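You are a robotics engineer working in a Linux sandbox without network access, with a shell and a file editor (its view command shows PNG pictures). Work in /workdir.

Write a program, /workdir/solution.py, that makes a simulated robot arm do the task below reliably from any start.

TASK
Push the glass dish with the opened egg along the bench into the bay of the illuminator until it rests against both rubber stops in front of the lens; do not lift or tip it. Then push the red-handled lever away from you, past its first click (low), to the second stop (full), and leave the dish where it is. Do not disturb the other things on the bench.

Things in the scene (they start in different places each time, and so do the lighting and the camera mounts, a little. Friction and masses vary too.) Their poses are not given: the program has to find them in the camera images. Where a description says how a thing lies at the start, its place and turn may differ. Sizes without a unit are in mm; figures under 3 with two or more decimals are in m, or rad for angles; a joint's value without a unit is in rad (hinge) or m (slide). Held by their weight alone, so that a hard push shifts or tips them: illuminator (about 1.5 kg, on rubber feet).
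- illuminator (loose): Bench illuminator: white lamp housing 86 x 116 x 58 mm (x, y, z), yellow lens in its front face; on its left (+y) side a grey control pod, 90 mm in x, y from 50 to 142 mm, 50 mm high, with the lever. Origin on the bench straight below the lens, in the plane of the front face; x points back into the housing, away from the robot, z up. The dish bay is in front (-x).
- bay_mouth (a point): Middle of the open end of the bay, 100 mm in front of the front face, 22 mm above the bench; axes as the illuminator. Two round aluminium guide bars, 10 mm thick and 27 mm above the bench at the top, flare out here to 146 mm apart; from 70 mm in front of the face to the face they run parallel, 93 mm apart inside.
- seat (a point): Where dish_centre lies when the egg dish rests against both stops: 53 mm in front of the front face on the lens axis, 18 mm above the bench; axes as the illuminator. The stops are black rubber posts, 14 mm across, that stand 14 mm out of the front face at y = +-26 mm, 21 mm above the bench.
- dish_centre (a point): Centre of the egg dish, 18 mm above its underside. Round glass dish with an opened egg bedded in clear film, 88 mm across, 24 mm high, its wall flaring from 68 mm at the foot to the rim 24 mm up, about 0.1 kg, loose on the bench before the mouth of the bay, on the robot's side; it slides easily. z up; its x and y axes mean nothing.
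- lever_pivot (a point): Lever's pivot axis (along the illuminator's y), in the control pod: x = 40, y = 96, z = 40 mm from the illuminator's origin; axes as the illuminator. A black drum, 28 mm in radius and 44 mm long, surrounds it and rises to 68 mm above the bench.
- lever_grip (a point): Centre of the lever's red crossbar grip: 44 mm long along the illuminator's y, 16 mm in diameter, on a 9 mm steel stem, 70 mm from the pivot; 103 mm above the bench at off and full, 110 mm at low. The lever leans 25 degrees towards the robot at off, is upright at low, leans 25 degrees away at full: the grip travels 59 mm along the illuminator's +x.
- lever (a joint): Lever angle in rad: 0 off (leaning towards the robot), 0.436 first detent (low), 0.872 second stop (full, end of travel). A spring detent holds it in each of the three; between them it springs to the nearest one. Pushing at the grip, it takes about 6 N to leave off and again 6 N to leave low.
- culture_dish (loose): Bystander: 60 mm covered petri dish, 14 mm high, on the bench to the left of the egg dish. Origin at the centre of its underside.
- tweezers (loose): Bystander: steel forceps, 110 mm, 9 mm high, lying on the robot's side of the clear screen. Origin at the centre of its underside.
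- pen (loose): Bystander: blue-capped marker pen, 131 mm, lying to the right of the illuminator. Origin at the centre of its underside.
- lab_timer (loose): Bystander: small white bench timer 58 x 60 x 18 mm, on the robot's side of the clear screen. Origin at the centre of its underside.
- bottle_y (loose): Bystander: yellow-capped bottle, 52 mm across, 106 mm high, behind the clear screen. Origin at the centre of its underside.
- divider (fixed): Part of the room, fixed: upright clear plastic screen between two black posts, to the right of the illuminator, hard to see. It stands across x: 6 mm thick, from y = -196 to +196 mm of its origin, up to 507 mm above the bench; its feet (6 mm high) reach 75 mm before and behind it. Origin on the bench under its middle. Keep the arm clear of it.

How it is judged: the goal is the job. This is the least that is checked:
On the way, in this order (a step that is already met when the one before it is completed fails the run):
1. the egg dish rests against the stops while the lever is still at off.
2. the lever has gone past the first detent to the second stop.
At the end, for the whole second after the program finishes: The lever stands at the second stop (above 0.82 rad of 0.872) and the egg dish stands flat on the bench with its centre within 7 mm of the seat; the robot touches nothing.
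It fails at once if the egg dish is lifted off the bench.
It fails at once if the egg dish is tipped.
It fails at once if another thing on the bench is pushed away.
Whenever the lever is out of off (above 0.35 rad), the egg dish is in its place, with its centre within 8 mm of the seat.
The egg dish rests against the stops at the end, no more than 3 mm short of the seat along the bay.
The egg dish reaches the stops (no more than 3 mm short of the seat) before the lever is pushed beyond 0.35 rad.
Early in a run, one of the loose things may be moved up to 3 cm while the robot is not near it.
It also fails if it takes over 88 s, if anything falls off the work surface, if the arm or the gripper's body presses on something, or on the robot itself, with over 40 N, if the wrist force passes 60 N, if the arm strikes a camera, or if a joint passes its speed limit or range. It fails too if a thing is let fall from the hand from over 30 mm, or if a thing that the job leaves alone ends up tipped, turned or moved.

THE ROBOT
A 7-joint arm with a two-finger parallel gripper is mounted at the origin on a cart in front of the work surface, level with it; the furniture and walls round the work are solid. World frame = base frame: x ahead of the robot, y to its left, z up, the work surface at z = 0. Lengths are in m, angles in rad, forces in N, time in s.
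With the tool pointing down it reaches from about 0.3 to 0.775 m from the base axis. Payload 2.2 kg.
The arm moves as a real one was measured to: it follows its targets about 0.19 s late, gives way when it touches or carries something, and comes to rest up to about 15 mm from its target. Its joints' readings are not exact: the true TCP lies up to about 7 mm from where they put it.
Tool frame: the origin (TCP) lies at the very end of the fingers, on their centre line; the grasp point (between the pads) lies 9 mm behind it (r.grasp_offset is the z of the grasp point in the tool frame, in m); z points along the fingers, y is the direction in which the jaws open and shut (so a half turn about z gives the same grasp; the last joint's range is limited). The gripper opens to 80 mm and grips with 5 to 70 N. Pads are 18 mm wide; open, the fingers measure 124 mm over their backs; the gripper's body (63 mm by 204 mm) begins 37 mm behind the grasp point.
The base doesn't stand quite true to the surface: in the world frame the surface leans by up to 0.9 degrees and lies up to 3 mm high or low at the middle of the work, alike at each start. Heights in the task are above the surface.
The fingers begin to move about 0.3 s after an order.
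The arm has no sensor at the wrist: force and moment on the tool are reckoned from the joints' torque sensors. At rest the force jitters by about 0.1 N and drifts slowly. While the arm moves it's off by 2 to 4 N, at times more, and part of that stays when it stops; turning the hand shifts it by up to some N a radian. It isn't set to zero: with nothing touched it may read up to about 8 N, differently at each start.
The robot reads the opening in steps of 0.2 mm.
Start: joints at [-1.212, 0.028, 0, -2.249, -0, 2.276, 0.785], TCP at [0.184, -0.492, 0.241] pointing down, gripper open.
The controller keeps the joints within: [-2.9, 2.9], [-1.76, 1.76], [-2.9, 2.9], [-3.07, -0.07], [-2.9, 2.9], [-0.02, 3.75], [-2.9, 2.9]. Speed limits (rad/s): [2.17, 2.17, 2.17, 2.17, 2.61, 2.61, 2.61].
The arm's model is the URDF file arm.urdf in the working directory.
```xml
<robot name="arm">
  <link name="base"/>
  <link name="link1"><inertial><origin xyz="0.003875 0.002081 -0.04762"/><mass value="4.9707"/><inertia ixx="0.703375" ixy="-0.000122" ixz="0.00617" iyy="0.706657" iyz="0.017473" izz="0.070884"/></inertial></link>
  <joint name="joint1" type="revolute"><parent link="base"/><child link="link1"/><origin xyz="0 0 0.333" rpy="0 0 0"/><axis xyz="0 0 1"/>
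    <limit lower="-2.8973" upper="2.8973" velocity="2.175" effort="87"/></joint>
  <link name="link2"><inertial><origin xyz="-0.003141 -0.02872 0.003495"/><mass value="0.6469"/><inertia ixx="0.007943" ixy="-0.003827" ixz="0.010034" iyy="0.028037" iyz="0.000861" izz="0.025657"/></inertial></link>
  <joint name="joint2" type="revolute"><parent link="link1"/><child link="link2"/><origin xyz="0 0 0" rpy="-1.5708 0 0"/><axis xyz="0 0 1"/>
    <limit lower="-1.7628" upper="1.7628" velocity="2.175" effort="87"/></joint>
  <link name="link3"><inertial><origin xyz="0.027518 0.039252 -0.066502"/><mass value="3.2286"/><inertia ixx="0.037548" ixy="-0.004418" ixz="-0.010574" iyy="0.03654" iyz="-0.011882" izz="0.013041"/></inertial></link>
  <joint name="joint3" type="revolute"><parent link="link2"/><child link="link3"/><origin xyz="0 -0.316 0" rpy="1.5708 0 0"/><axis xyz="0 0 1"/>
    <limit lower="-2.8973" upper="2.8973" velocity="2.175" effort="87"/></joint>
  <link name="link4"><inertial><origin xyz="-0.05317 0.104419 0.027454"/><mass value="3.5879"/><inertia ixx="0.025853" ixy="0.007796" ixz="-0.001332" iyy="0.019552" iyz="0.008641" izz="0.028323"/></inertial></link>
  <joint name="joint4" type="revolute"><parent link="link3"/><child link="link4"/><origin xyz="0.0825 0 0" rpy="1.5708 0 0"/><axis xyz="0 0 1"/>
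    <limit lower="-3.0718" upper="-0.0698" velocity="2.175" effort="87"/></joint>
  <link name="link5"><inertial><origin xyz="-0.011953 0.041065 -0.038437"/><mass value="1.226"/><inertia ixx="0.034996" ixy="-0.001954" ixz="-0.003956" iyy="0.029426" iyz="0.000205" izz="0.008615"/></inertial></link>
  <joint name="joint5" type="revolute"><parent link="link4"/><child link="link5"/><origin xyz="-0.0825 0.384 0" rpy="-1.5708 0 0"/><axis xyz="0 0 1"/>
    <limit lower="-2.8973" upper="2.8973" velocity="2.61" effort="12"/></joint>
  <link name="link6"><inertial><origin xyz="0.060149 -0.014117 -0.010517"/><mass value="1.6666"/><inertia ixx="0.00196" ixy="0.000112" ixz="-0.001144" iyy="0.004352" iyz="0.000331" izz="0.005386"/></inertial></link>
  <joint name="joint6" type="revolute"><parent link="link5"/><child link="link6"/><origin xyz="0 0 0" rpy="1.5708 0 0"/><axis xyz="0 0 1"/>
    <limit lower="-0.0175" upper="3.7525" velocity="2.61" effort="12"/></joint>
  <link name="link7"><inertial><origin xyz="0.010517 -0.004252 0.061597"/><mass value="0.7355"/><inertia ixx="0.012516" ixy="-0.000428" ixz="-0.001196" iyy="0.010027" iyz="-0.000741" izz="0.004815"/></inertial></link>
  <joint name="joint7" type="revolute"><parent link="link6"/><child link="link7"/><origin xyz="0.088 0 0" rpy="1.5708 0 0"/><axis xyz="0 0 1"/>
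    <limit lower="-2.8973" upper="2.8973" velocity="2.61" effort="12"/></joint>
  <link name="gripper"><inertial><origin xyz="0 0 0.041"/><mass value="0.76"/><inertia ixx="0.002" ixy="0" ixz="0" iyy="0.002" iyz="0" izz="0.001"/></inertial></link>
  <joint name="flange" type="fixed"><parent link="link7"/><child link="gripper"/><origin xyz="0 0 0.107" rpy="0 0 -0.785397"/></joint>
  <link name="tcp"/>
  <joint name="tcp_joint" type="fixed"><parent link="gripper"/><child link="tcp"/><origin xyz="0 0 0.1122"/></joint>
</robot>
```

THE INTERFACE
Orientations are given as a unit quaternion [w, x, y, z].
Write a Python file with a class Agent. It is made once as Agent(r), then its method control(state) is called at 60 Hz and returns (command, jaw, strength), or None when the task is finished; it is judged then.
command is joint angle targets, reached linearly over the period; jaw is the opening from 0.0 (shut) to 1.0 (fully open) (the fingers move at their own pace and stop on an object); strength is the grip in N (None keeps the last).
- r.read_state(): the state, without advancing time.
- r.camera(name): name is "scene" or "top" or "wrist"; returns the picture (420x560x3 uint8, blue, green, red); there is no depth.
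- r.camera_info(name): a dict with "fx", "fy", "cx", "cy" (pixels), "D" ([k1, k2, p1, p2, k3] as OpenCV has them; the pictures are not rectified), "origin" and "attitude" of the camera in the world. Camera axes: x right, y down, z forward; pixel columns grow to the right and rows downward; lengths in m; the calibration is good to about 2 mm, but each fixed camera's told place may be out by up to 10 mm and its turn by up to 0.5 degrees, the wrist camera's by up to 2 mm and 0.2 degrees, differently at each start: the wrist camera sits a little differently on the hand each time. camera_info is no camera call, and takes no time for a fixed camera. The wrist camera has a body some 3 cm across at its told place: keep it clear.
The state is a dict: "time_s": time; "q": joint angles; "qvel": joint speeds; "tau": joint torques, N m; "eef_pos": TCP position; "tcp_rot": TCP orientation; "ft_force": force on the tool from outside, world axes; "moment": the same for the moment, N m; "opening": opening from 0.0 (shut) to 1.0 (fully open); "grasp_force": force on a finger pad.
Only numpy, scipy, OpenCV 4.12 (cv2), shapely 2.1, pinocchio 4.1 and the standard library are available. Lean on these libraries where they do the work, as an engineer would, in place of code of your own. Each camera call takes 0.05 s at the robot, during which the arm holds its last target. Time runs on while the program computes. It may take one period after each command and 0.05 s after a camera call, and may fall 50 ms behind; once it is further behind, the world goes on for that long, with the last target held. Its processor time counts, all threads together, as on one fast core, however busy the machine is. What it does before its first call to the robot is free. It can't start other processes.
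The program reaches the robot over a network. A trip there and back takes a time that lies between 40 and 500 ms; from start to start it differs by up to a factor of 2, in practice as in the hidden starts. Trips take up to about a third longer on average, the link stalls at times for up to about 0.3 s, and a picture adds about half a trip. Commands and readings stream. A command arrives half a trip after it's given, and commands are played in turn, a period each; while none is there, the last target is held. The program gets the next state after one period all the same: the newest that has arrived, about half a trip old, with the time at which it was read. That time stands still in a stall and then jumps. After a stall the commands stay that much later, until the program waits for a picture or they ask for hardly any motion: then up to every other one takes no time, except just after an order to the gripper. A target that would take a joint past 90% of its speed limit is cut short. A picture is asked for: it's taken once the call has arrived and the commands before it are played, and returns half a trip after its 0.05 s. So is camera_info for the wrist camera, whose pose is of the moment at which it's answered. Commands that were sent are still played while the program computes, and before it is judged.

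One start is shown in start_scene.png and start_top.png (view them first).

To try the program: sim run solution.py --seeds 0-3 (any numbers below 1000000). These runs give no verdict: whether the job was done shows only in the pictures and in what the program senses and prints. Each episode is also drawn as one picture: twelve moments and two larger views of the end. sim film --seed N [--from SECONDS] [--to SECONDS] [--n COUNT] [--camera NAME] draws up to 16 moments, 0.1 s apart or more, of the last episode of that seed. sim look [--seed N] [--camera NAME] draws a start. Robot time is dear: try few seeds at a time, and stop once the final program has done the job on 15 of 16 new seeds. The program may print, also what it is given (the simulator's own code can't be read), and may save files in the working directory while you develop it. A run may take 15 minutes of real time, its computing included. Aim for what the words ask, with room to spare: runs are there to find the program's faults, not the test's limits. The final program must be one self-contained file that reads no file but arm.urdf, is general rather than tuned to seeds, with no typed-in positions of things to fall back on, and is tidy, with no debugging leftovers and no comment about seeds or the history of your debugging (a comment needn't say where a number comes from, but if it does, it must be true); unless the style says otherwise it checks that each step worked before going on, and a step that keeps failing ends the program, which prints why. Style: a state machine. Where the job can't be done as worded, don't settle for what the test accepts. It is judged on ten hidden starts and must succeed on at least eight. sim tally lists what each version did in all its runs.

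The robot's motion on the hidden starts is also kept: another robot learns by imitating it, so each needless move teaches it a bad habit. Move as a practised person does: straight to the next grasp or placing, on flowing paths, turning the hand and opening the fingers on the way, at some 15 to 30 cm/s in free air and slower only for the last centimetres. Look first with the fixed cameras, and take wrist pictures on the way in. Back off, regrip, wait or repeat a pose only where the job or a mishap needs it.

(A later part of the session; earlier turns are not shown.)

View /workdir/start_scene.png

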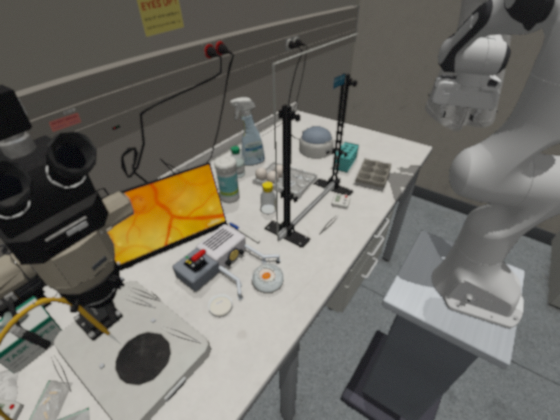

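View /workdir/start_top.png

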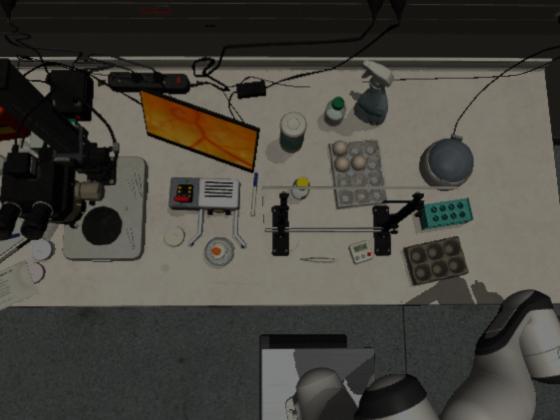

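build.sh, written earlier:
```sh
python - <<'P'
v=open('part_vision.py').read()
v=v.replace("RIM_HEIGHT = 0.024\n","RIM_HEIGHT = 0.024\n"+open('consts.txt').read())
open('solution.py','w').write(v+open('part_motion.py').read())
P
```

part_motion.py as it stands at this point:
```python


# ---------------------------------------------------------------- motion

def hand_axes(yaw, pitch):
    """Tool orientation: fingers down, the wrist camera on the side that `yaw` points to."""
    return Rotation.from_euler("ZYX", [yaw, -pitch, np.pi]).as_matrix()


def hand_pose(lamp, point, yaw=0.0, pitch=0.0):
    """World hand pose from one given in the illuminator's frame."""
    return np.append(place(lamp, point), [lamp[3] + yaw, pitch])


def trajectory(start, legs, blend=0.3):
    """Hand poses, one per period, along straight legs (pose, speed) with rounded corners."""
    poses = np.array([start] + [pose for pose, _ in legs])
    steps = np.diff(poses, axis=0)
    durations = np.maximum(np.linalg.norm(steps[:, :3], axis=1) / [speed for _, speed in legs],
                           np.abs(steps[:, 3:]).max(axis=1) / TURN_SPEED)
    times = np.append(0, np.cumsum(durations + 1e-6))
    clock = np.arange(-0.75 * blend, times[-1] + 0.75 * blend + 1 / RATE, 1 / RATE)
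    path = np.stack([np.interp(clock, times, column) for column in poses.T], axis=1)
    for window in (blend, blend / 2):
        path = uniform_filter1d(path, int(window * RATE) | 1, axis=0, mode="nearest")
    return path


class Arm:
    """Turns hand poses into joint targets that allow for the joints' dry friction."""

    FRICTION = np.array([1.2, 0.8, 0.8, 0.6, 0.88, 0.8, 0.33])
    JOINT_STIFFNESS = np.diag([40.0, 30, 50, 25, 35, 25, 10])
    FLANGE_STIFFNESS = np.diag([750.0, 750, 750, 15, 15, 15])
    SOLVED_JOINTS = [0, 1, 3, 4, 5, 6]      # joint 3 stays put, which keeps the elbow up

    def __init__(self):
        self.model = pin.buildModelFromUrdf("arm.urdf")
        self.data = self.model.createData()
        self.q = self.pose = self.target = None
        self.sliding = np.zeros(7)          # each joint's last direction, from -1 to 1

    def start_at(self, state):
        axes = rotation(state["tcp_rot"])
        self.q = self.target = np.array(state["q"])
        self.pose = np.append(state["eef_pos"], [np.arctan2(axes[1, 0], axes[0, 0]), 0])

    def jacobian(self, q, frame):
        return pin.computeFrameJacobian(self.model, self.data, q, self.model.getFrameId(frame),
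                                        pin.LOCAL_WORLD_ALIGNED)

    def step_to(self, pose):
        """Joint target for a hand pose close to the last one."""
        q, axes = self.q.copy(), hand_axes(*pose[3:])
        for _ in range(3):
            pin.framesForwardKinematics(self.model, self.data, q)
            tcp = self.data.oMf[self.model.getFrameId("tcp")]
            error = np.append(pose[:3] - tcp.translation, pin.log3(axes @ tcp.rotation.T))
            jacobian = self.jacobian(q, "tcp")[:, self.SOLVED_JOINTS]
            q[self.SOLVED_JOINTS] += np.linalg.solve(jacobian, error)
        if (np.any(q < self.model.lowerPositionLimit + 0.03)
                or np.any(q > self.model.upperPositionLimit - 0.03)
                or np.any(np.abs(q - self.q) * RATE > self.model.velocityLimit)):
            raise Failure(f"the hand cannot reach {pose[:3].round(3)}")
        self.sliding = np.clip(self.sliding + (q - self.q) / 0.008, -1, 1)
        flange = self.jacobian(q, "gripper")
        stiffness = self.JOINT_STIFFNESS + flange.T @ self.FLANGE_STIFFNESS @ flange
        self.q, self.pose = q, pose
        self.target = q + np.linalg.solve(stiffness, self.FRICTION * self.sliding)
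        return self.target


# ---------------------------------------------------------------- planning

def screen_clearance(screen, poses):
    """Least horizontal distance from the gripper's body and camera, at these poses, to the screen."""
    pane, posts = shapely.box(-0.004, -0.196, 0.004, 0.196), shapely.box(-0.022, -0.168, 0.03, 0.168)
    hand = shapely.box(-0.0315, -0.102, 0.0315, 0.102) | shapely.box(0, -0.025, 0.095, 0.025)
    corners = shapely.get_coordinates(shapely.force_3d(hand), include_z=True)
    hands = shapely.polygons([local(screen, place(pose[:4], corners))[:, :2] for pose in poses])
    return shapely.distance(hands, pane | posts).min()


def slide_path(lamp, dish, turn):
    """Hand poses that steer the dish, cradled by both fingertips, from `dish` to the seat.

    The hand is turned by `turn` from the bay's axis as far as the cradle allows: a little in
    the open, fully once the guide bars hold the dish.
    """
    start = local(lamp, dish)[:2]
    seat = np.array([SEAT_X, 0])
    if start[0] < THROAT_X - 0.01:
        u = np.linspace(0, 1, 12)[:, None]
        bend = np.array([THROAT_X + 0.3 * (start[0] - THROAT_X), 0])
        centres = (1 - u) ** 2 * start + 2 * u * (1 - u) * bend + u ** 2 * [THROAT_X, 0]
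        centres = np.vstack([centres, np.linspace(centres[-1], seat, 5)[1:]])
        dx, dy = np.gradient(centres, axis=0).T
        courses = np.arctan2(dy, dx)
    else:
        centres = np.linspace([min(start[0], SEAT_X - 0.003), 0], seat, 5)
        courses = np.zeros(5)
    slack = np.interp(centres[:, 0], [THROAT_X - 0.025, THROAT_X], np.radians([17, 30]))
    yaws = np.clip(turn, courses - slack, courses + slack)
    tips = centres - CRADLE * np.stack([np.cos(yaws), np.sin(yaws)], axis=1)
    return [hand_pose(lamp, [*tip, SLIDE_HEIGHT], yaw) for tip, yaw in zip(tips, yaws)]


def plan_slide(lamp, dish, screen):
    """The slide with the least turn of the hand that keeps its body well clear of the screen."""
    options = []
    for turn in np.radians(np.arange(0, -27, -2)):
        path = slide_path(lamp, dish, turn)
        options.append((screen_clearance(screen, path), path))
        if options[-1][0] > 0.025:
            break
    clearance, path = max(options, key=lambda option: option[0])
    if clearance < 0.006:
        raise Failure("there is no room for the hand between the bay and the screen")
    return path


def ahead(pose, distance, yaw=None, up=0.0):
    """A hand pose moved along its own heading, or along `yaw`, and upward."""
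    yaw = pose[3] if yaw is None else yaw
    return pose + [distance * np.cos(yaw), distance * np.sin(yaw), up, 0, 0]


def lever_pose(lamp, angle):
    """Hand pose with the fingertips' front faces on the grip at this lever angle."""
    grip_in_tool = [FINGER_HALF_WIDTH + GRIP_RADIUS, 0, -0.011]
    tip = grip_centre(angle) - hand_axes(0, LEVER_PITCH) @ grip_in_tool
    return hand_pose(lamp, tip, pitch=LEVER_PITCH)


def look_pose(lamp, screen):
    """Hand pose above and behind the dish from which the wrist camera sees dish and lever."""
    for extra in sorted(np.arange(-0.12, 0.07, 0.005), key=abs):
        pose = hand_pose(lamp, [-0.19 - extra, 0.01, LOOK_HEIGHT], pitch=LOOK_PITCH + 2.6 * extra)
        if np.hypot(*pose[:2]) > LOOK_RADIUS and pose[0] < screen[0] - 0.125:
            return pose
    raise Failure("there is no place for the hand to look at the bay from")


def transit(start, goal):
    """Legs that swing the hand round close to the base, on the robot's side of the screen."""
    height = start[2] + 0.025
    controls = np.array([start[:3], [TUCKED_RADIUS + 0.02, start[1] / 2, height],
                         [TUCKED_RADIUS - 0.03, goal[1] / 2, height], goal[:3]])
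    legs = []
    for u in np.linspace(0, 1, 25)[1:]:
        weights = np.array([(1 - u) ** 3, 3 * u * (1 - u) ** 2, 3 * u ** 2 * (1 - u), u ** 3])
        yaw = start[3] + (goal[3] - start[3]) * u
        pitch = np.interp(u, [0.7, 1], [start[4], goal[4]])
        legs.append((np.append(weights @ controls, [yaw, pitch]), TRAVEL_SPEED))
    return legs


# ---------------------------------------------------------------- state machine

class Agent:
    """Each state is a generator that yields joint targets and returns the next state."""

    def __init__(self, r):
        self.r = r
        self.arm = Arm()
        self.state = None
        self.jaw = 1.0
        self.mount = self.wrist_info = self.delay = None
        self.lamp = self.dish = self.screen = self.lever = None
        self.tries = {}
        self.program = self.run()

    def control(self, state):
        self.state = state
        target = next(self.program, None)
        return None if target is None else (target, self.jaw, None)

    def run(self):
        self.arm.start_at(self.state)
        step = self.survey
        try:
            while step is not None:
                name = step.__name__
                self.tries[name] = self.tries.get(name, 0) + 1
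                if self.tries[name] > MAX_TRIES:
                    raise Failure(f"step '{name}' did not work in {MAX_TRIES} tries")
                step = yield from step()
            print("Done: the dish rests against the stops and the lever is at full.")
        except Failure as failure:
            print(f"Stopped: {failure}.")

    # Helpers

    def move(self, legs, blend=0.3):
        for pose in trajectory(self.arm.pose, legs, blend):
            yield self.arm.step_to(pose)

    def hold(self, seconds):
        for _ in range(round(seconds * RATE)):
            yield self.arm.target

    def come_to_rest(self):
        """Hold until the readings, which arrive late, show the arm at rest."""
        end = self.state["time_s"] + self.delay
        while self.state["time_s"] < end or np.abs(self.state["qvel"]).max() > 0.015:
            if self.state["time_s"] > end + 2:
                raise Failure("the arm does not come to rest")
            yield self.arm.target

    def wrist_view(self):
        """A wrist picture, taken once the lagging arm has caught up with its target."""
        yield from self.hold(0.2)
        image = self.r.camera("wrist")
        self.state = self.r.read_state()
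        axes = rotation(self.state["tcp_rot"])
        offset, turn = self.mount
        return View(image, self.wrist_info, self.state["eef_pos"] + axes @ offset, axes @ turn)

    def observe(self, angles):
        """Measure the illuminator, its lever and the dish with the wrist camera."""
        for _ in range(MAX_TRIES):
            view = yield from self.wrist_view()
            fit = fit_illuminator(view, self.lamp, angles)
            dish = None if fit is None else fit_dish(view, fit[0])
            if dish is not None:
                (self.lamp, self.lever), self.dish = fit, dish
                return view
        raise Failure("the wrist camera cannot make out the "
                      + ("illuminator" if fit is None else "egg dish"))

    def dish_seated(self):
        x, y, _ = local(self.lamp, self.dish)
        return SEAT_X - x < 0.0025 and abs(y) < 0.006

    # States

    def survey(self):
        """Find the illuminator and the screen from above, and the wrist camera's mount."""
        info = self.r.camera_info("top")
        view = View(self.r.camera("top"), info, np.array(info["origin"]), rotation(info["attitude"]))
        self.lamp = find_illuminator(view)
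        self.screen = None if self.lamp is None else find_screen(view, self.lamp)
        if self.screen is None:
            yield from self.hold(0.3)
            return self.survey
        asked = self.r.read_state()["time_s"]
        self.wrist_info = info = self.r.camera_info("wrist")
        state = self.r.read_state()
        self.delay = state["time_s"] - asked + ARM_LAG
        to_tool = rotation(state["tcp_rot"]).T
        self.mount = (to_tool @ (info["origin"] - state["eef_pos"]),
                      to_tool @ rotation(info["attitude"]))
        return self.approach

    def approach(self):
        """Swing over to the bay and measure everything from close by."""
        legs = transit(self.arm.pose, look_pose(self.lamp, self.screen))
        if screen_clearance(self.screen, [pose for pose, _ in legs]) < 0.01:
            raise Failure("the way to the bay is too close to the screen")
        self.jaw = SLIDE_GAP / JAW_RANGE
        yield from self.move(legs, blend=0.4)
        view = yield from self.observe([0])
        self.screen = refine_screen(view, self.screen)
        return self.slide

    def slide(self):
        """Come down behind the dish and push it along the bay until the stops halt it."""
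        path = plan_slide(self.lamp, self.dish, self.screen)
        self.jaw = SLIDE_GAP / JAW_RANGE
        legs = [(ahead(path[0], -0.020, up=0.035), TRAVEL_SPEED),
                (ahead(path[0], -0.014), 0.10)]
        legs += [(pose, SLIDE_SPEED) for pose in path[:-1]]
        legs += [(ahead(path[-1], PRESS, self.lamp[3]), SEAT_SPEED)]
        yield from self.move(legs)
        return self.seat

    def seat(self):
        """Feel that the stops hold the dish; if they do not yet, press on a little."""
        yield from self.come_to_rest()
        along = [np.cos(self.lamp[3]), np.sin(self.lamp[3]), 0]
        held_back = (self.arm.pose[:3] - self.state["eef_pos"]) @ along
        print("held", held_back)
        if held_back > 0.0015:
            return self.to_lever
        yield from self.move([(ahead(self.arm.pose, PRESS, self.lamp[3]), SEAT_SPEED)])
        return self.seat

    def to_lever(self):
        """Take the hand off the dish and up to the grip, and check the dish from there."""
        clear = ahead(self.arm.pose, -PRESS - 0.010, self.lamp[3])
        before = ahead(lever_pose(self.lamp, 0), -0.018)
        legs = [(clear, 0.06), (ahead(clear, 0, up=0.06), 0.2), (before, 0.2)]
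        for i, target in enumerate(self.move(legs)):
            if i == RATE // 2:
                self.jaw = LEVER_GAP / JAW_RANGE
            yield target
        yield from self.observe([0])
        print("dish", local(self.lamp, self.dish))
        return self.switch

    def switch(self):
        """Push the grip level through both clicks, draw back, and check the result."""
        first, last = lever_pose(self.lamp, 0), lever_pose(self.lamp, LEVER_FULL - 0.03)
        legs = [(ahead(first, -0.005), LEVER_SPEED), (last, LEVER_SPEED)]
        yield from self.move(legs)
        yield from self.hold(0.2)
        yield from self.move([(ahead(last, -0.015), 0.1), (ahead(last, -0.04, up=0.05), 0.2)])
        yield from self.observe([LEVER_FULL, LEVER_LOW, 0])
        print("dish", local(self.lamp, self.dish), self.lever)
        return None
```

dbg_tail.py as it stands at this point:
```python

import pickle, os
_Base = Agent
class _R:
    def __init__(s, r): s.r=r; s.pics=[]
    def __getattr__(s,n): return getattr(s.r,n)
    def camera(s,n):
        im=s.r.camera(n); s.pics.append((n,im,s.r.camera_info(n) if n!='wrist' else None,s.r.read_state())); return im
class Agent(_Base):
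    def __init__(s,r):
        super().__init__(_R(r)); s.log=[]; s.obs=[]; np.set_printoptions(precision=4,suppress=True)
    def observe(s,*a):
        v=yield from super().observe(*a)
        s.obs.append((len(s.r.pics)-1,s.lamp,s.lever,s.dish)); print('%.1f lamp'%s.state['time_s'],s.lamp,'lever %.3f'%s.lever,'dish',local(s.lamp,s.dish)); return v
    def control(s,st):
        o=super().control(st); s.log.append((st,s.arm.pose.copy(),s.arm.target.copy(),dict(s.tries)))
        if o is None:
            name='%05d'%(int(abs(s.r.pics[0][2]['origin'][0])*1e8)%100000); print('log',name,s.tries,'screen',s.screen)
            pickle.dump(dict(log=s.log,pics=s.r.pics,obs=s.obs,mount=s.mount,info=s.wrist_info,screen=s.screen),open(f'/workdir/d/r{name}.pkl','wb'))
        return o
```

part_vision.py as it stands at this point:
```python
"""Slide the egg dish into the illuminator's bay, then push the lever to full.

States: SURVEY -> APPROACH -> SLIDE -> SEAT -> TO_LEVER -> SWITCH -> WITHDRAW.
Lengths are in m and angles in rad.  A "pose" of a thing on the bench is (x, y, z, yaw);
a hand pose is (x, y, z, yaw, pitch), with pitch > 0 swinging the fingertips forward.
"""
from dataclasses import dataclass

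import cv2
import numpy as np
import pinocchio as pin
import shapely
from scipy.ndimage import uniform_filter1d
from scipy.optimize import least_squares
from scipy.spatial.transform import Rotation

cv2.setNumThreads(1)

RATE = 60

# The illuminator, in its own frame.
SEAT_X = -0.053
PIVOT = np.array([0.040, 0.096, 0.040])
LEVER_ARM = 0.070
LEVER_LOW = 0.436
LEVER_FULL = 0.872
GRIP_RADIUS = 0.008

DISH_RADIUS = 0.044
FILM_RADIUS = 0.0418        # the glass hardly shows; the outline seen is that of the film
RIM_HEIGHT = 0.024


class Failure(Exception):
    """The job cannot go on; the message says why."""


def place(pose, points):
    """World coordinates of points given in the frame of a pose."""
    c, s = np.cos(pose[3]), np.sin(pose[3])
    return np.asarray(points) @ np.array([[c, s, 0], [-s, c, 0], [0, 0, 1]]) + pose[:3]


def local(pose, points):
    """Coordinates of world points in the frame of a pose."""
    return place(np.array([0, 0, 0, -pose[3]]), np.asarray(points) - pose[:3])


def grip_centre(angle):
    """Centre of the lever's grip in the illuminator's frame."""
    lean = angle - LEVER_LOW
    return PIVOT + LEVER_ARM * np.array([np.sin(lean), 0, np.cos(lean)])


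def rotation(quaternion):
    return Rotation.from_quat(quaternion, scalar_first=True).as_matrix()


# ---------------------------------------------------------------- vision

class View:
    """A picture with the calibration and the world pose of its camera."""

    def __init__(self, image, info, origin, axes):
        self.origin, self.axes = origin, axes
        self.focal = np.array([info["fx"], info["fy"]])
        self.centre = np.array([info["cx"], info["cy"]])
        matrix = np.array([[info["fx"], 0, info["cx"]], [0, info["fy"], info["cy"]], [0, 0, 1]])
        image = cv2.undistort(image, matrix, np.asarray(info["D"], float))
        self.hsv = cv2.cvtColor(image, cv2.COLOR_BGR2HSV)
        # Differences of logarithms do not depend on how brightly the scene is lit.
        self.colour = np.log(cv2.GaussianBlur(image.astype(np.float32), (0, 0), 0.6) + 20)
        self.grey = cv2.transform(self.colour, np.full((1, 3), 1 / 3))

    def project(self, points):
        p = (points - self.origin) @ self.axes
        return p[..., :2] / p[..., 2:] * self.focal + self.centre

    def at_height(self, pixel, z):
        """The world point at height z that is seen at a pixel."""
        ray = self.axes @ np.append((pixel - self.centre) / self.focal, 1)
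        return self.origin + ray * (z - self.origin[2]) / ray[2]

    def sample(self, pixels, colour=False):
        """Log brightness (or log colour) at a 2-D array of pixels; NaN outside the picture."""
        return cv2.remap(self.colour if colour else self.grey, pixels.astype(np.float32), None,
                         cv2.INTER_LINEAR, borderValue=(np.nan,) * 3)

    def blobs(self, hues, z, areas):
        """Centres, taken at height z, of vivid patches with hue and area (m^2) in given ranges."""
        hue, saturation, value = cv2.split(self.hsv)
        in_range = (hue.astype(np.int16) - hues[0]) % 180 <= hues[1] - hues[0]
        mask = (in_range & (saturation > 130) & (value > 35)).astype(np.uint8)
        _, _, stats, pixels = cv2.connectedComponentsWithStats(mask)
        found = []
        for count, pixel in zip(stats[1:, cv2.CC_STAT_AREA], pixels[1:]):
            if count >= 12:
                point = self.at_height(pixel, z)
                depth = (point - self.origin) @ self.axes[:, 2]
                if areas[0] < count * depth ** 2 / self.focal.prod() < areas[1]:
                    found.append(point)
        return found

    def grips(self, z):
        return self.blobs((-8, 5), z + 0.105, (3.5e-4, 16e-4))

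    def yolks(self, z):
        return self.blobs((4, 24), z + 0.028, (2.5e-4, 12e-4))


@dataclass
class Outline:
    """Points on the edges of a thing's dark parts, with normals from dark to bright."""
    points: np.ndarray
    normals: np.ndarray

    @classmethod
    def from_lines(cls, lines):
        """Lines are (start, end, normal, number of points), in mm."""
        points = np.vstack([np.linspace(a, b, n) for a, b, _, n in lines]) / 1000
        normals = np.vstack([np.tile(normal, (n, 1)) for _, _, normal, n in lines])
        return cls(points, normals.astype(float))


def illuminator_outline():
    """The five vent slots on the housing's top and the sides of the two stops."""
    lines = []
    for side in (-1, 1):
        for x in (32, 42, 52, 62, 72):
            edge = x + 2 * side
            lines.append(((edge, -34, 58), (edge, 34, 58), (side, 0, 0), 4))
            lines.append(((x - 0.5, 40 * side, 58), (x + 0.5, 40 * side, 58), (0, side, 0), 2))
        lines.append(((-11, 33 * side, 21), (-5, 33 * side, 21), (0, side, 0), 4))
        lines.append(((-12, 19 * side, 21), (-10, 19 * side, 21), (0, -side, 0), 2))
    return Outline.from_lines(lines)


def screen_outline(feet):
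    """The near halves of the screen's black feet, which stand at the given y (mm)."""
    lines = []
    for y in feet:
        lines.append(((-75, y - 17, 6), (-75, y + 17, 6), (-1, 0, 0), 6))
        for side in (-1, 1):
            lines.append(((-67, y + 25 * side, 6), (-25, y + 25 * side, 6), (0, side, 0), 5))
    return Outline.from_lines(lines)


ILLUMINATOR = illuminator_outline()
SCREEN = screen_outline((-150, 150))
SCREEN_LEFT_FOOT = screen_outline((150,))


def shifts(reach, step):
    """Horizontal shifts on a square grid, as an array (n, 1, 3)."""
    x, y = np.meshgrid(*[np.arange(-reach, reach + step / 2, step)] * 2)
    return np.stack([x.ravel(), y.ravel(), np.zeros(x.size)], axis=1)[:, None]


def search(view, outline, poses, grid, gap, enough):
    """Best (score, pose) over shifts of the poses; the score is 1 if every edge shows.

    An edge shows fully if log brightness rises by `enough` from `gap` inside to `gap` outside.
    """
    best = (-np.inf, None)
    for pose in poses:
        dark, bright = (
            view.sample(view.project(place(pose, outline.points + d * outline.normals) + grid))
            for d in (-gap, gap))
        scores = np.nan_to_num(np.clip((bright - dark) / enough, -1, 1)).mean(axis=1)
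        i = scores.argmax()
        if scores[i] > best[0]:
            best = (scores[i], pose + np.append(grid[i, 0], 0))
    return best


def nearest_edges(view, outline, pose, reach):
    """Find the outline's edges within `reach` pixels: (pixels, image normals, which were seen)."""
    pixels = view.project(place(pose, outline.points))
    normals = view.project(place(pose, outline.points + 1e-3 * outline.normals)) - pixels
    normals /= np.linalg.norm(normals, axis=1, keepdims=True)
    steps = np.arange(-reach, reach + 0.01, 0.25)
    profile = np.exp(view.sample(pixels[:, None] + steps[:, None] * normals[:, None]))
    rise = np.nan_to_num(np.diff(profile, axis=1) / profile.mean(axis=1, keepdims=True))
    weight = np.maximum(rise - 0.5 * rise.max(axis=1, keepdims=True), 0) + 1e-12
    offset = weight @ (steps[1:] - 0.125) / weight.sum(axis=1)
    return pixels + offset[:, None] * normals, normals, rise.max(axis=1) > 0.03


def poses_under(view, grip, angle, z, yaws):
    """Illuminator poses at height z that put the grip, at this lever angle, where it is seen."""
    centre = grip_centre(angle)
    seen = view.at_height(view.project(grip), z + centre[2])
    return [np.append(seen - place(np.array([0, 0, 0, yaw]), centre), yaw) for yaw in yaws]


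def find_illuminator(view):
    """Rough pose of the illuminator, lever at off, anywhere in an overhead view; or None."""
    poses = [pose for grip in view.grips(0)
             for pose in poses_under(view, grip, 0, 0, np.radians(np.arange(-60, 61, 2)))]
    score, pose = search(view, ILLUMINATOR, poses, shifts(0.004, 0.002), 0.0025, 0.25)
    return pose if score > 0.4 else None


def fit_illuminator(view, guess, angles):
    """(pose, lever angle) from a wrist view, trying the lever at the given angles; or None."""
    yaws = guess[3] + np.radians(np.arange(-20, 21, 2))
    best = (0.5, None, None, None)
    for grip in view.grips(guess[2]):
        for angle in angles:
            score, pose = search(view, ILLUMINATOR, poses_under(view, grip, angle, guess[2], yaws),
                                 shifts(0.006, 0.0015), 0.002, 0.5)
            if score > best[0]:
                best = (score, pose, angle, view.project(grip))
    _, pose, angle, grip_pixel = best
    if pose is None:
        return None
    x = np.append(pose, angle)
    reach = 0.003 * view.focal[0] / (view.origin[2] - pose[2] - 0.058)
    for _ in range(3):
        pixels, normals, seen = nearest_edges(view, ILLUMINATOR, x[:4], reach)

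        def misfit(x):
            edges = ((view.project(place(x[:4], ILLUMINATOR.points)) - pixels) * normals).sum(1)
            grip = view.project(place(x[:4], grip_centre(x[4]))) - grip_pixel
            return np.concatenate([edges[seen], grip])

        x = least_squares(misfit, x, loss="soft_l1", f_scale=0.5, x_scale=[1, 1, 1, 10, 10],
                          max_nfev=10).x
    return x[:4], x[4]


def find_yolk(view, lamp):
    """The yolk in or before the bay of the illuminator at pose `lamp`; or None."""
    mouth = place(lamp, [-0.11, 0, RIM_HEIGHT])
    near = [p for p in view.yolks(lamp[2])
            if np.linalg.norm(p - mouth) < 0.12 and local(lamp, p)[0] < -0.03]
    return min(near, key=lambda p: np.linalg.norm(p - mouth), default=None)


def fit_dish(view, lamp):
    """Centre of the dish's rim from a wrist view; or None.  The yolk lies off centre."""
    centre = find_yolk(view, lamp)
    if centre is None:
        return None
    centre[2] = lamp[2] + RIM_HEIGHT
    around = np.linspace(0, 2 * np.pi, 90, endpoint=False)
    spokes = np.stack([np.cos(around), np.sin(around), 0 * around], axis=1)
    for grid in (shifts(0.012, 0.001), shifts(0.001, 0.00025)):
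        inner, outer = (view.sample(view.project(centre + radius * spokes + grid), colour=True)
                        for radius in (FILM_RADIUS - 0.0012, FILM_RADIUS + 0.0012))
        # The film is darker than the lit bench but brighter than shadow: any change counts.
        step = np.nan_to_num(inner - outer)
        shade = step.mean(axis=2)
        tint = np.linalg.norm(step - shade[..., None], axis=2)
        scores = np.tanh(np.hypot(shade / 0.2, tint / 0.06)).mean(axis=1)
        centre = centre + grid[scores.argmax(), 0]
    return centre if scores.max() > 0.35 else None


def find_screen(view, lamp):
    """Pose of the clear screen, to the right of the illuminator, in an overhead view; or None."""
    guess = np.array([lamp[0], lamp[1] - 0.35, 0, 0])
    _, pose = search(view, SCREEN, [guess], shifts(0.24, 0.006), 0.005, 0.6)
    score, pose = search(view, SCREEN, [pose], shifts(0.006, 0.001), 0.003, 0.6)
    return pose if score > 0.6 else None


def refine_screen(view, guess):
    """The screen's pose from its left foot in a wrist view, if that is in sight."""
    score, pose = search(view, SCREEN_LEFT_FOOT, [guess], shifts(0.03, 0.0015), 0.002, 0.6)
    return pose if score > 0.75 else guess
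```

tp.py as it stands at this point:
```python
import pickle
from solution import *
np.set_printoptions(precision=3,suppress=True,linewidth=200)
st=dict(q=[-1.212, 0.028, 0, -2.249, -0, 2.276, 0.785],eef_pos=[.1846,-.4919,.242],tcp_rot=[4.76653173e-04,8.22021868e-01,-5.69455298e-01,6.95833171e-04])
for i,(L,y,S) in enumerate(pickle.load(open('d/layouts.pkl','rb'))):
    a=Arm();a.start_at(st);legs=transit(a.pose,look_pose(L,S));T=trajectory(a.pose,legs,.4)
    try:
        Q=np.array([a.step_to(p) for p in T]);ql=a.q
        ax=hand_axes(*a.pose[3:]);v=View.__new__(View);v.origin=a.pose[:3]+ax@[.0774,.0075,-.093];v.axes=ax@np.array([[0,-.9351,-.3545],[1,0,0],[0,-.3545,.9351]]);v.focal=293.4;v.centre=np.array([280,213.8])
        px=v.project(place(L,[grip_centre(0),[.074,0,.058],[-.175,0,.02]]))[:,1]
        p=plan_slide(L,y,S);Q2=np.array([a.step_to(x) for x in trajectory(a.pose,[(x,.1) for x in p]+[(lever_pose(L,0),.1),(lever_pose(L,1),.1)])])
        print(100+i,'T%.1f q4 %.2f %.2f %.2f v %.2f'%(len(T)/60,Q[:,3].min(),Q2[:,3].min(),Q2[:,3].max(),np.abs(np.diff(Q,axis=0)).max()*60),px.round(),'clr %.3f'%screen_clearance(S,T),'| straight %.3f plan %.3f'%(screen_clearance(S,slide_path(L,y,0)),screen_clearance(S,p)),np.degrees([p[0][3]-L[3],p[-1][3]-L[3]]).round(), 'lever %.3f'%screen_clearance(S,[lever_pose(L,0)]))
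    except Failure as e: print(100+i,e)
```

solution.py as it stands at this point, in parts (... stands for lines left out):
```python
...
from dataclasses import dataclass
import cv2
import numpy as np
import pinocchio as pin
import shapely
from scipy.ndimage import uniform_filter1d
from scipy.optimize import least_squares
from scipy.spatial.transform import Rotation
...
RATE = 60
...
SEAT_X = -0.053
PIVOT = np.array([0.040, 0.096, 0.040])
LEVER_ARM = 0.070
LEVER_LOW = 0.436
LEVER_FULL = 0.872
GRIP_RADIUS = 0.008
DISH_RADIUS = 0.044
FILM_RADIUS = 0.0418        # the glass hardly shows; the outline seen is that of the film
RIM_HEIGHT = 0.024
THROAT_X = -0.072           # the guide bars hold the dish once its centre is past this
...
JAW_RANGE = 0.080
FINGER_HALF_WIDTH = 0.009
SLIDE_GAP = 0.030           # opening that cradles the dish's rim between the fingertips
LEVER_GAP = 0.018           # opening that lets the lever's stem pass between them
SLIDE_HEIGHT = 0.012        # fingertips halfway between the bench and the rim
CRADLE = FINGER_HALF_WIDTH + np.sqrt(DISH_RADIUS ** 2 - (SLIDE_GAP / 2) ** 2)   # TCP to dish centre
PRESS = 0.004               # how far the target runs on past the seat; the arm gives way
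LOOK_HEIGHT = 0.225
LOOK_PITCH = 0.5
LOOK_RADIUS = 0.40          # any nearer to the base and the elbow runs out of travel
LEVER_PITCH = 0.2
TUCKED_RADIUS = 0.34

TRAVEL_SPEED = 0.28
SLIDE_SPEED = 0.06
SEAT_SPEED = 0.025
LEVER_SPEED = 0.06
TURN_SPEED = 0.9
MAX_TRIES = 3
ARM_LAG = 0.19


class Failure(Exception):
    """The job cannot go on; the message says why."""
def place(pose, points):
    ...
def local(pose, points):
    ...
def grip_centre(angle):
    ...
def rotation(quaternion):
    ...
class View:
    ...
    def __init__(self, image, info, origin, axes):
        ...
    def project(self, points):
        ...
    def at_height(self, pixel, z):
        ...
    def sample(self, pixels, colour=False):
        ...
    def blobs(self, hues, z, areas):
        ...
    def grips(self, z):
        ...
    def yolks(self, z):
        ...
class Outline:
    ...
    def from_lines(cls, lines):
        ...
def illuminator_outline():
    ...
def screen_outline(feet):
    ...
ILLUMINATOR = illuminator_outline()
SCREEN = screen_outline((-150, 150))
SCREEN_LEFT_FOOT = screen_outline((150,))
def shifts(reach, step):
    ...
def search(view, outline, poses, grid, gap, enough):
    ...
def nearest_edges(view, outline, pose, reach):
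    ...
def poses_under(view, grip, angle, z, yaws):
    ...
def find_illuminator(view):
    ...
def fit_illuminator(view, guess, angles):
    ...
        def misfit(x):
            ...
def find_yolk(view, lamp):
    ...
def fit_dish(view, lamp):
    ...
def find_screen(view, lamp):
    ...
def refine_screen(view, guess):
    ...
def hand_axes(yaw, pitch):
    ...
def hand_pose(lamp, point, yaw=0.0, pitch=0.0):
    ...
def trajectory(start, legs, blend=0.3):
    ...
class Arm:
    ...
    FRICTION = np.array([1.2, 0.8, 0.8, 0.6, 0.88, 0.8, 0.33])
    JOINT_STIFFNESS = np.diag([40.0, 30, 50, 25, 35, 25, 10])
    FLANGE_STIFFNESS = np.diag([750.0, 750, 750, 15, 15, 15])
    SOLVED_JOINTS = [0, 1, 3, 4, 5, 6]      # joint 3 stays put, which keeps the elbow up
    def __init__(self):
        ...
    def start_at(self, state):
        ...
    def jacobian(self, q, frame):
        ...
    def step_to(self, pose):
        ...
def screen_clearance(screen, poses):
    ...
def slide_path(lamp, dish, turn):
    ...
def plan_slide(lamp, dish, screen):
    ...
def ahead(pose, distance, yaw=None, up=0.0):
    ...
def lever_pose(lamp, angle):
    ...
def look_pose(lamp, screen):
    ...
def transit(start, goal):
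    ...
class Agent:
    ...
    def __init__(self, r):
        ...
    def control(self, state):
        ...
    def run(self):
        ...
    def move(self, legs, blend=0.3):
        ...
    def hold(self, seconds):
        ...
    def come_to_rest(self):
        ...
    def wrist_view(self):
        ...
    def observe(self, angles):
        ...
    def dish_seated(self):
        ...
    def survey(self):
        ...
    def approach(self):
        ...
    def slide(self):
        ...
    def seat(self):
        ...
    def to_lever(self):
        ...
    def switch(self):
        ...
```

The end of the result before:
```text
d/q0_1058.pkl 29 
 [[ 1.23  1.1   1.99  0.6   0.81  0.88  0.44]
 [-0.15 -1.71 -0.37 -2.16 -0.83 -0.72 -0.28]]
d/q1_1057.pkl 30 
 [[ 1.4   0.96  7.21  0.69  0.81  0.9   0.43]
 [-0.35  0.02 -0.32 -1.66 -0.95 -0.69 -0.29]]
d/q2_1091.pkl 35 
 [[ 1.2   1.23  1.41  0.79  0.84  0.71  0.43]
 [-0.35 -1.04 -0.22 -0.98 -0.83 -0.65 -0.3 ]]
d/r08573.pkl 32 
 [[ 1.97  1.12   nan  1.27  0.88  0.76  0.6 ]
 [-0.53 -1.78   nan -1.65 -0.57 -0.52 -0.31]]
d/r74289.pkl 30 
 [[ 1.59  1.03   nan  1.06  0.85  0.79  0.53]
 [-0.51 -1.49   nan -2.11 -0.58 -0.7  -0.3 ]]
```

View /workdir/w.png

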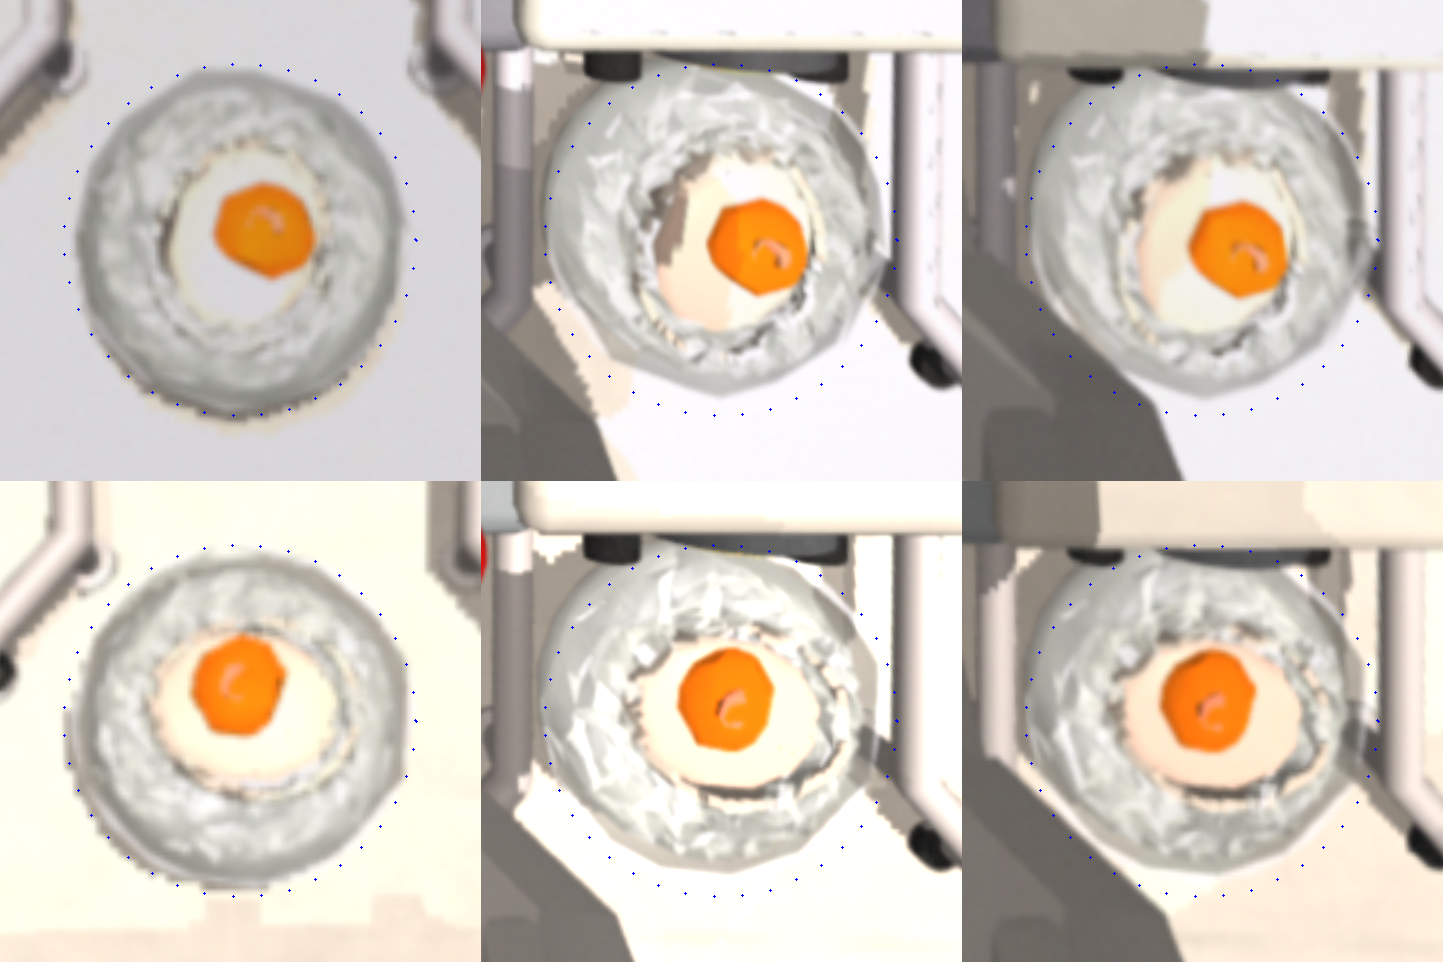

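```bash
cd /workdir; python - <<'E'
s=open('part_motion.py').read()
a=s.index('    """Turns hand poses');b=s.index('    SOLVED_JOINTS')
s=s[:a]+'''    """Turns hand poses into joint targets that allow for the arm's friction and most of its lag."""

    FRICTION_UP = np.array([1.45, 1.0, 0, 0.7, 0.85, 0.8, 0.43])        # N m, joint angle rising
    FRICTION_DOWN = np.array([0.45, 1.2, 0, 1.5, 0.8, 0.7, 0.3])
    STIFFNESS = np.diag([40.0, 30, 50, 25, 35, 25, 10]), np.diag([750.0] * 3 + [15] * 3)
    DAMPING = np.diag([4.0, 6, 5, 5, 3, 2, 1]), np.diag([37.0] * 3 + [2] * 3)   # joints, flange
'''+s[b:]
a=s.index("        if (np.any(q < self.model");b=s.index('        return self.target\n')
s=s[:a]+'''        speed = (q - self.q) * RATE
        if (np.any(q < self.model.lowerPositionLimit + 0.03)
                or np.any(q > self.model.upperPositionLimit - 0.03)
                or np.any(np.abs(speed) > self.model.velocityLimit)):
            raise Failure(f"the hand cannot reach {pose[:3].round(3)}")
        self.sliding = np.clip(self.sliding + (q - self.q) / 0.008, -1, 1)
        friction = self.sliding * np.where(self.sliding > 0, self.FRICTION_UP, self.FRICTION_DOWN)
        flange = self.jacobian(q, "gripper")
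        stiffness, damping = (joints + flange.T @ cartesian @ flange
                              for joints, cartesian in (self.STIFFNESS, self.DAMPING))
        self.q, self.pose = q, pose
        self.target = q + np.linalg.solve(stiffness, friction + 0.7 * damping @ speed)
'''+s[b:]
s=s.replace("[0.7, 1]","[0.62, 1]").replace("self.hold(0.2)\n        image","self.hold(0.25)\n        image")
s=s.replace("blend=0.3","blend=0.35").replace("blend=0.4)","blend=0.5)")
a=s.index("    def move(self");b=s.index("    def hold(")
s=s[:a]+'''    def move(self, legs, blend=0.35):
        """Follow the legs; stop if the hand meets far more force than any step needs."""
        unloaded = np.array(self.state["ft_force"])
        for pose in trajectory(self.arm.pose, legs, blend):
            if np.linalg.norm(self.state["ft_force"] - unloaded) > MAX_FORCE:
                raise Failure("the hand has run into something")
            yield self.arm.step_to(pose)

'''+s[b:]
a=s.index("    def observe(");b=s.index("    def dish_seated")
s=s[:a]+'''    def observe(self, angles):
        """Measure the illuminator, its lever and the dish; return the view, or None if unclear."""
        view = yield from self.wrist_view()
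        fit = fit_illuminator(view, self.lamp, angles)
        dish = None if fit is None else fit_dish(view, fit[0])
        if dish is None:
            return None
        (self.lamp, self.lever), self.dish = fit, dish
        return view

    def rise(self):
        """Get a wider view."""
        yield from self.move([(ahead(self.arm.pose, -0.01, up=0.04), CARRY_SPEED)])

'''+s[b:]
s=s.replace("SEAT_X - x < 0.0025 and abs(y) < 0.006","SEAT_X - x < 0.003 and abs(y) < 0.007")
a=s.index("    def approach(")
s=s[:a]+'''    def approach(self):
        """Swing over to the bay, closing the fingers on the way."""
        legs = transit(self.arm.pose, look_pose(self.lamp, self.screen))
        if screen_clearance(self.screen, [pose for pose, _ in legs]) < 0.01:
            raise Failure("the way to the bay is too close to the screen")
        self.jaw = SLIDE_GAP / JAW_RANGE
        yield from self.move(legs, blend=0.5)
        return self.locate

    def locate(self):
        """Measure everything from close by; a thing may have been moved since the survey."""
        view = yield from self.observe([0])
        if view is None:
            yield from self.rise()
            return self.locate
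        self.screen = refine_screen(view, self.screen)
        return self.slide

    def slide(self):
        """Come down behind the dish and push it along the bay until the stops halt it."""
        path = plan_slide(self.lamp, self.dish, self.screen)
        self.jaw = SLIDE_GAP / JAW_RANGE
        legs = [(ahead(path[0], -0.022, up=0.04), TRAVEL_SPEED), (ahead(path[0], -0.016), 0.12)]
        legs += [(pose, PUSH_SPEED) for pose in path[:-1]]
        legs += [(ahead(path[-1], PRESS, self.lamp[3]), SEAT_SPEED)]
        yield from self.move(legs)
        return self.feel_stops

    def feel_stops(self):
        """Check that the stops hold the hand back; if they do not yet, press on a little."""
        yield from self.come_to_rest()
        held_back = local(self.lamp, self.arm.pose[:3]) - local(self.lamp, self.state["eef_pos"])
        if held_back[0] > 0.0015:
            return self.go_to_lever
        yield from self.move([(ahead(self.arm.pose, PRESS, self.lamp[3]), SEAT_SPEED)])
        return self.feel_stops

    def go_to_lever(self):
        """Draw the fingers off the dish before lifting them, and bring them before the grip."""
        clear = ahead(self.arm.pose, -PRESS - 0.012, self.lamp[3])
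        legs = [(clear, PUSH_SPEED), (ahead(clear, 0, up=0.055), CARRY_SPEED),
                (ahead(lever_pose(self.lamp, 0), -STANDOFF), CARRY_SPEED)]
        for target in self.move(legs):
            if self.arm.pose[2] > clear[2] + 0.01:
                self.jaw = LEVER_GAP / JAW_RANGE
            yield target
        return self.check_dish

    def check_dish(self):
        """The lever is only touched once the dish is seen at its seat."""
        if (yield from self.observe([0])) is None:
            yield from self.rise()
            return self.check_dish
        return self.switch if self.dish_seated() else self.slide

    def switch(self):
        """Push the grip level through both clicks, then draw the hand back and up."""
        before = ahead(lever_pose(self.lamp, self.lever), -STANDOFF)
        end = lever_pose(self.lamp, LEVER_FULL - 0.03)
        height = self.arm.pose[2] - before[2]
        legs = []
        if height > 0.015:
            legs = [(ahead(before, 0, up=height), CARRY_SPEED), (before, 0.12)]
        yield from self.move(legs + [(ahead(before, STANDOFF - 0.005), PUSH_SPEED),
                                     (end, PUSH_SPEED)])
        yield from self.move([(ahead(end, -0.012), 0.1), (ahead(end, -0.04, up=0.05), CARRY_SPEED)])
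        return self.check_result

    def check_result(self):
        """With the hand clear of everything, see that the lever is at full and the dish in place."""
        if (yield from self.observe([LEVER_FULL, LEVER_LOW, 0])) is None:
            yield from self.rise()
            return self.check_result
        if not self.dish_seated():
            raise Failure("the dish left its seat while the lever was pushed")
        return None if self.lever > LEVER_FULL - 0.07 else self.switch
'''
open('part_motion.py','w').write(s)
s=open('consts.txt').read()
s=s.replace("SLIDE_SPEED = 0.06","CARRY_SPEED = 0.2\nPUSH_SPEED = 0.06").replace("LEVER_SPEED = 0.06\n","").replace("TURN_SPEED = 0.9","TURN_SPEED = 0.7").replace("LOOK_HEIGHT","STANDOFF = 0.018            # gap before the grip while the dish is checked\nLOOK_HEIGHT")+"MAX_FORCE = 25.0\n"
open('consts.txt','w').write(s)
s=open('part_vision.py').read()
s=s.replace("centre[2] = lamp[2] + RIM_HEIGHT","centre[2] = lamp[2] + FILM_HEIGHT").replace("[-0.11, 0, RIM_HEIGHT]","[-0.11, 0, FILM_HEIGHT]").replace("RIM_HEIGHT = 0.024","FILM_HEIGHT = 0.017").replace("Centre of the dish's rim","Centre of the dish")
s=s.replace("States: SURVEY -> APPROACH -> SLIDE -> SEAT -> TO_LEVER -> SWITCH -> WITHDRAW.","States: survey -> approach -> locate -> slide -> feel_stops -> go_to_lever -> check_dish\n-> switch -> check_result.  A failed check goes back to the step that it checks.\n")
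open('part_vision.py','w').write(s)
s=open('dbg_tail.py').read()
s=s.replace("        s.obs.append(","        if v is None: print('UNCLEAR'); return v\n        s.obs.append(")
s=s.replace("        if o is None:\n","        if o is None:\n            s.r.camera('top')\n            n,im,ci,_=s.r.pics[0];v=View(im,ci,ci['origin'],rotation(ci['attitude']));L=find_illuminator(v);print('top',L,local(L,find_yolk(v,L)),'delay',s.delay)\n")
s=s.replace("    def control(","    def come_to_rest(s):\n        yield from super().come_to_rest(); print('rest',local(s.lamp,s.state['eef_pos']),'held',local(s.lamp,s.arm.pose[:3])-local(s.lamp,s.state['eef_pos']))\n    def control(")
open('dbg_tail.py','w').write(s)
E
sed -i 's/RIM_HEIGHT = 0.024/FILM_HEIGHT = 0.017/g' build.sh; sh build.sh; sed -i 's/look_pose(L,S));T=trajectory(a.pose,legs,.4)/look_pose(L,S));T=trajectory(a.pose,legs,.5)/' tp.py; python tp.py | cut -c1-70 | sort -k8 -n | awk '{print $1,$2,$4,$5,$8,$NF}' | tail -8; sim run dbg.py --seeds 106,115,117,128
```

```text
138 T3.8 -2.86 -2.56 1.28 stra
109 T3.6 -2.88 -2.76 1.29 stra
113 T3.5 -2.90 -2.80 1.29 stra
103 T3.6 -2.87 -2.71 1.31 stra
118 T3.7 -2.87 -2.68 1.36 stra
123 T3.6 -2.88 -2.71 1.46 stra
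119 T3.7 -2.88 -2.69 1.53 stra
120 T3.5 -2.93 -2.82 1.80 stra
seed 106: ran (18.62 s, 0.2 s of it while the program computed)
  peaks (forces smoothed over 0.04 s; joint_speed as a share of its limit): {'wrist_N': 11.4, 'joint_speed': 0.43}
  printed:
    5.9 lamp [0.4587 0.2865 0.004  0.5282] lever -0.009 dish [-0.1139 -0.011   0.017 ]
    rest [-0.1019  0.0006  0.0123] held [ 0.0025 -0.0006 -0.0003]
    12.4 lamp [0.4609 0.2851 0.0045 0.5328] lever -0.008 dish [-0.0532  0.0031  0.017 ]
    16.2 lamp [0.4607 0.2842 0.0045 0.5319] lever 0.866 dish [-0.0515  0.0018  0.017 ]
    Done: the dish rests against the stops and the lever is at full.
    top [0.4564 0.2797 0.     0.5236] [-0.1155 -0.0032  0.028 ] delay 0.7234
    log 03688 {'survey': 1, 'approach': 1, 'locate': 1, 'slide': 1, 'feel_stops': 1, 'go_to_lever': 1, 'check_dish': 1, 'switch': 1, 'check_result': 1} screen [ 0.4914 -0.0448  0.      0.    ]
seed 115: ran (18.88 s, 0.17 s of it while the program computed)
  peaks (forces smoothed over 0.04 s; joint_speed as a share of its limit): {'wrist_N': 10.8, 'joint_speed': 0.51}
  printed:
    5.8 lamp [0.5519 0.2891 0.0028 0.1691] lever -0.006 dish [-0.1249 -0.0139  0.017 ]
    rest [-0.103   0.0046  0.013 ] held [ 0.0039  0.0007 -0.001 ]
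    12.7 lamp [0.5533 0.2859 0.003  0.1718] lever 0.001 dish [-0.0527  0.0034  0.017 ]
    16.5 lamp [0.5524 0.2835 0.0016 0.1688] lever 0.866 dish [-0.0515  0.001   0.017 ]
    Done: the dish rests against the stops and the lever is at full.
    top [0.5433 0.2852 0.     0.1745] [-0.1269 -0.018   0.028 ] delay 0.815
    log 62325 {'survey': 1, 'approach': 1, 'locate': 1, 'slide': 1, 'feel_stops': 1, 'go_to_lever': 1, 'check_dish': 1, 'switch': 1, 'check_result': 1} screen [ 0.4928 -0.0448  0.      0.    ]
seed 117: ran (18.84 s, 0.25 s of it while the program computed)
  peaks (forces smoothed over 0.04 s; joint_speed as a share of its limit): {'wrist_N': 11.1, 'joint_speed': 0.55}
  printed:
    5.8 lamp [0.491  0.2783 0.0029 0.0153] lever -0.009 dish [-0.1292  0.0134  0.017 ]
    rest [-0.1028 -0.0011  0.0124] held [ 0.0035  0.0011 -0.0004]
    12.7 lamp [0.4913 0.2757 0.0026 0.0188] lever 0.002 dish [-0.0544 -0.0022  0.017 ]
    16.4 lamp [0.4906 0.2727 0.0018 0.0164] lever 0.866 dish [-0.0538 -0.0015  0.017 ]
    Done: the dish rests against the stops and the lever is at full.
    top [0.4807 0.2847 0.     0.    ] [-0.1321  0.0194  0.028 ] delay 0.69
    log 47874 {'survey': 1, 'approach': 1, 'locate': 1, 'slide': 1, 'feel_stops': 1, 'go_to_lever': 1, 'check_dish': 1, 'switch': 1, 'check_result': 1} screen [ 0.4942 -0.0443  0.      0.    ]
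seed 128: ran (18.45 s, 0.2 s of it while the program computed)
  peaks (forces smoothed over 0.04 s; joint_speed as a share of its limit): {'wrist_N': 11.03, 'joint_speed': 0.47}
  printed:
    5.8 lamp [ 0.5637  0.2664  0.0069 -0.3098] lever -0.005 dish [-0.1229  0.0104  0.017 ]
    rest [-0.1024 -0.0015  0.0125] held [ 0.003   0.0015 -0.0005]
    12.5 lamp [ 0.5637  0.2631  0.0043 -0.3085] lever -0.006 dish [-0.0528  0.0016  0.017 ]
    16.2 lamp [ 0.5625  0.2598  0.0038 -0.3085] lever 0.864 dish [-0.0525  0.0018  0.017 ]
    Done: the dish rests against the stops and the lever is at full.
    top [ 0.5575  0.2708  0.     -0.3142] [-0.1246  0.0037  0.028 ] delay 0.665
    log 87133 {'survey': 1, 'approach': 1, 'locate': 1, 'slide': 1, 'feel_stops': 1, 'go_to_lever': 1, 'check_dish': 1, 'switch': 1, 'check_result': 1} screen [ 0.495  -0.0477  0.      0.    ]
seed 106 drawn, picture: /workdir/pics/film_15_106.png
seed 115 drawn, picture: /workdir/pics/film_15_115.png
seed 117 drawn, picture: /workdir/pics/film_15_117.png
seed 128 drawn, picture: /workdir/pics/film_15_128.png
4 run
```

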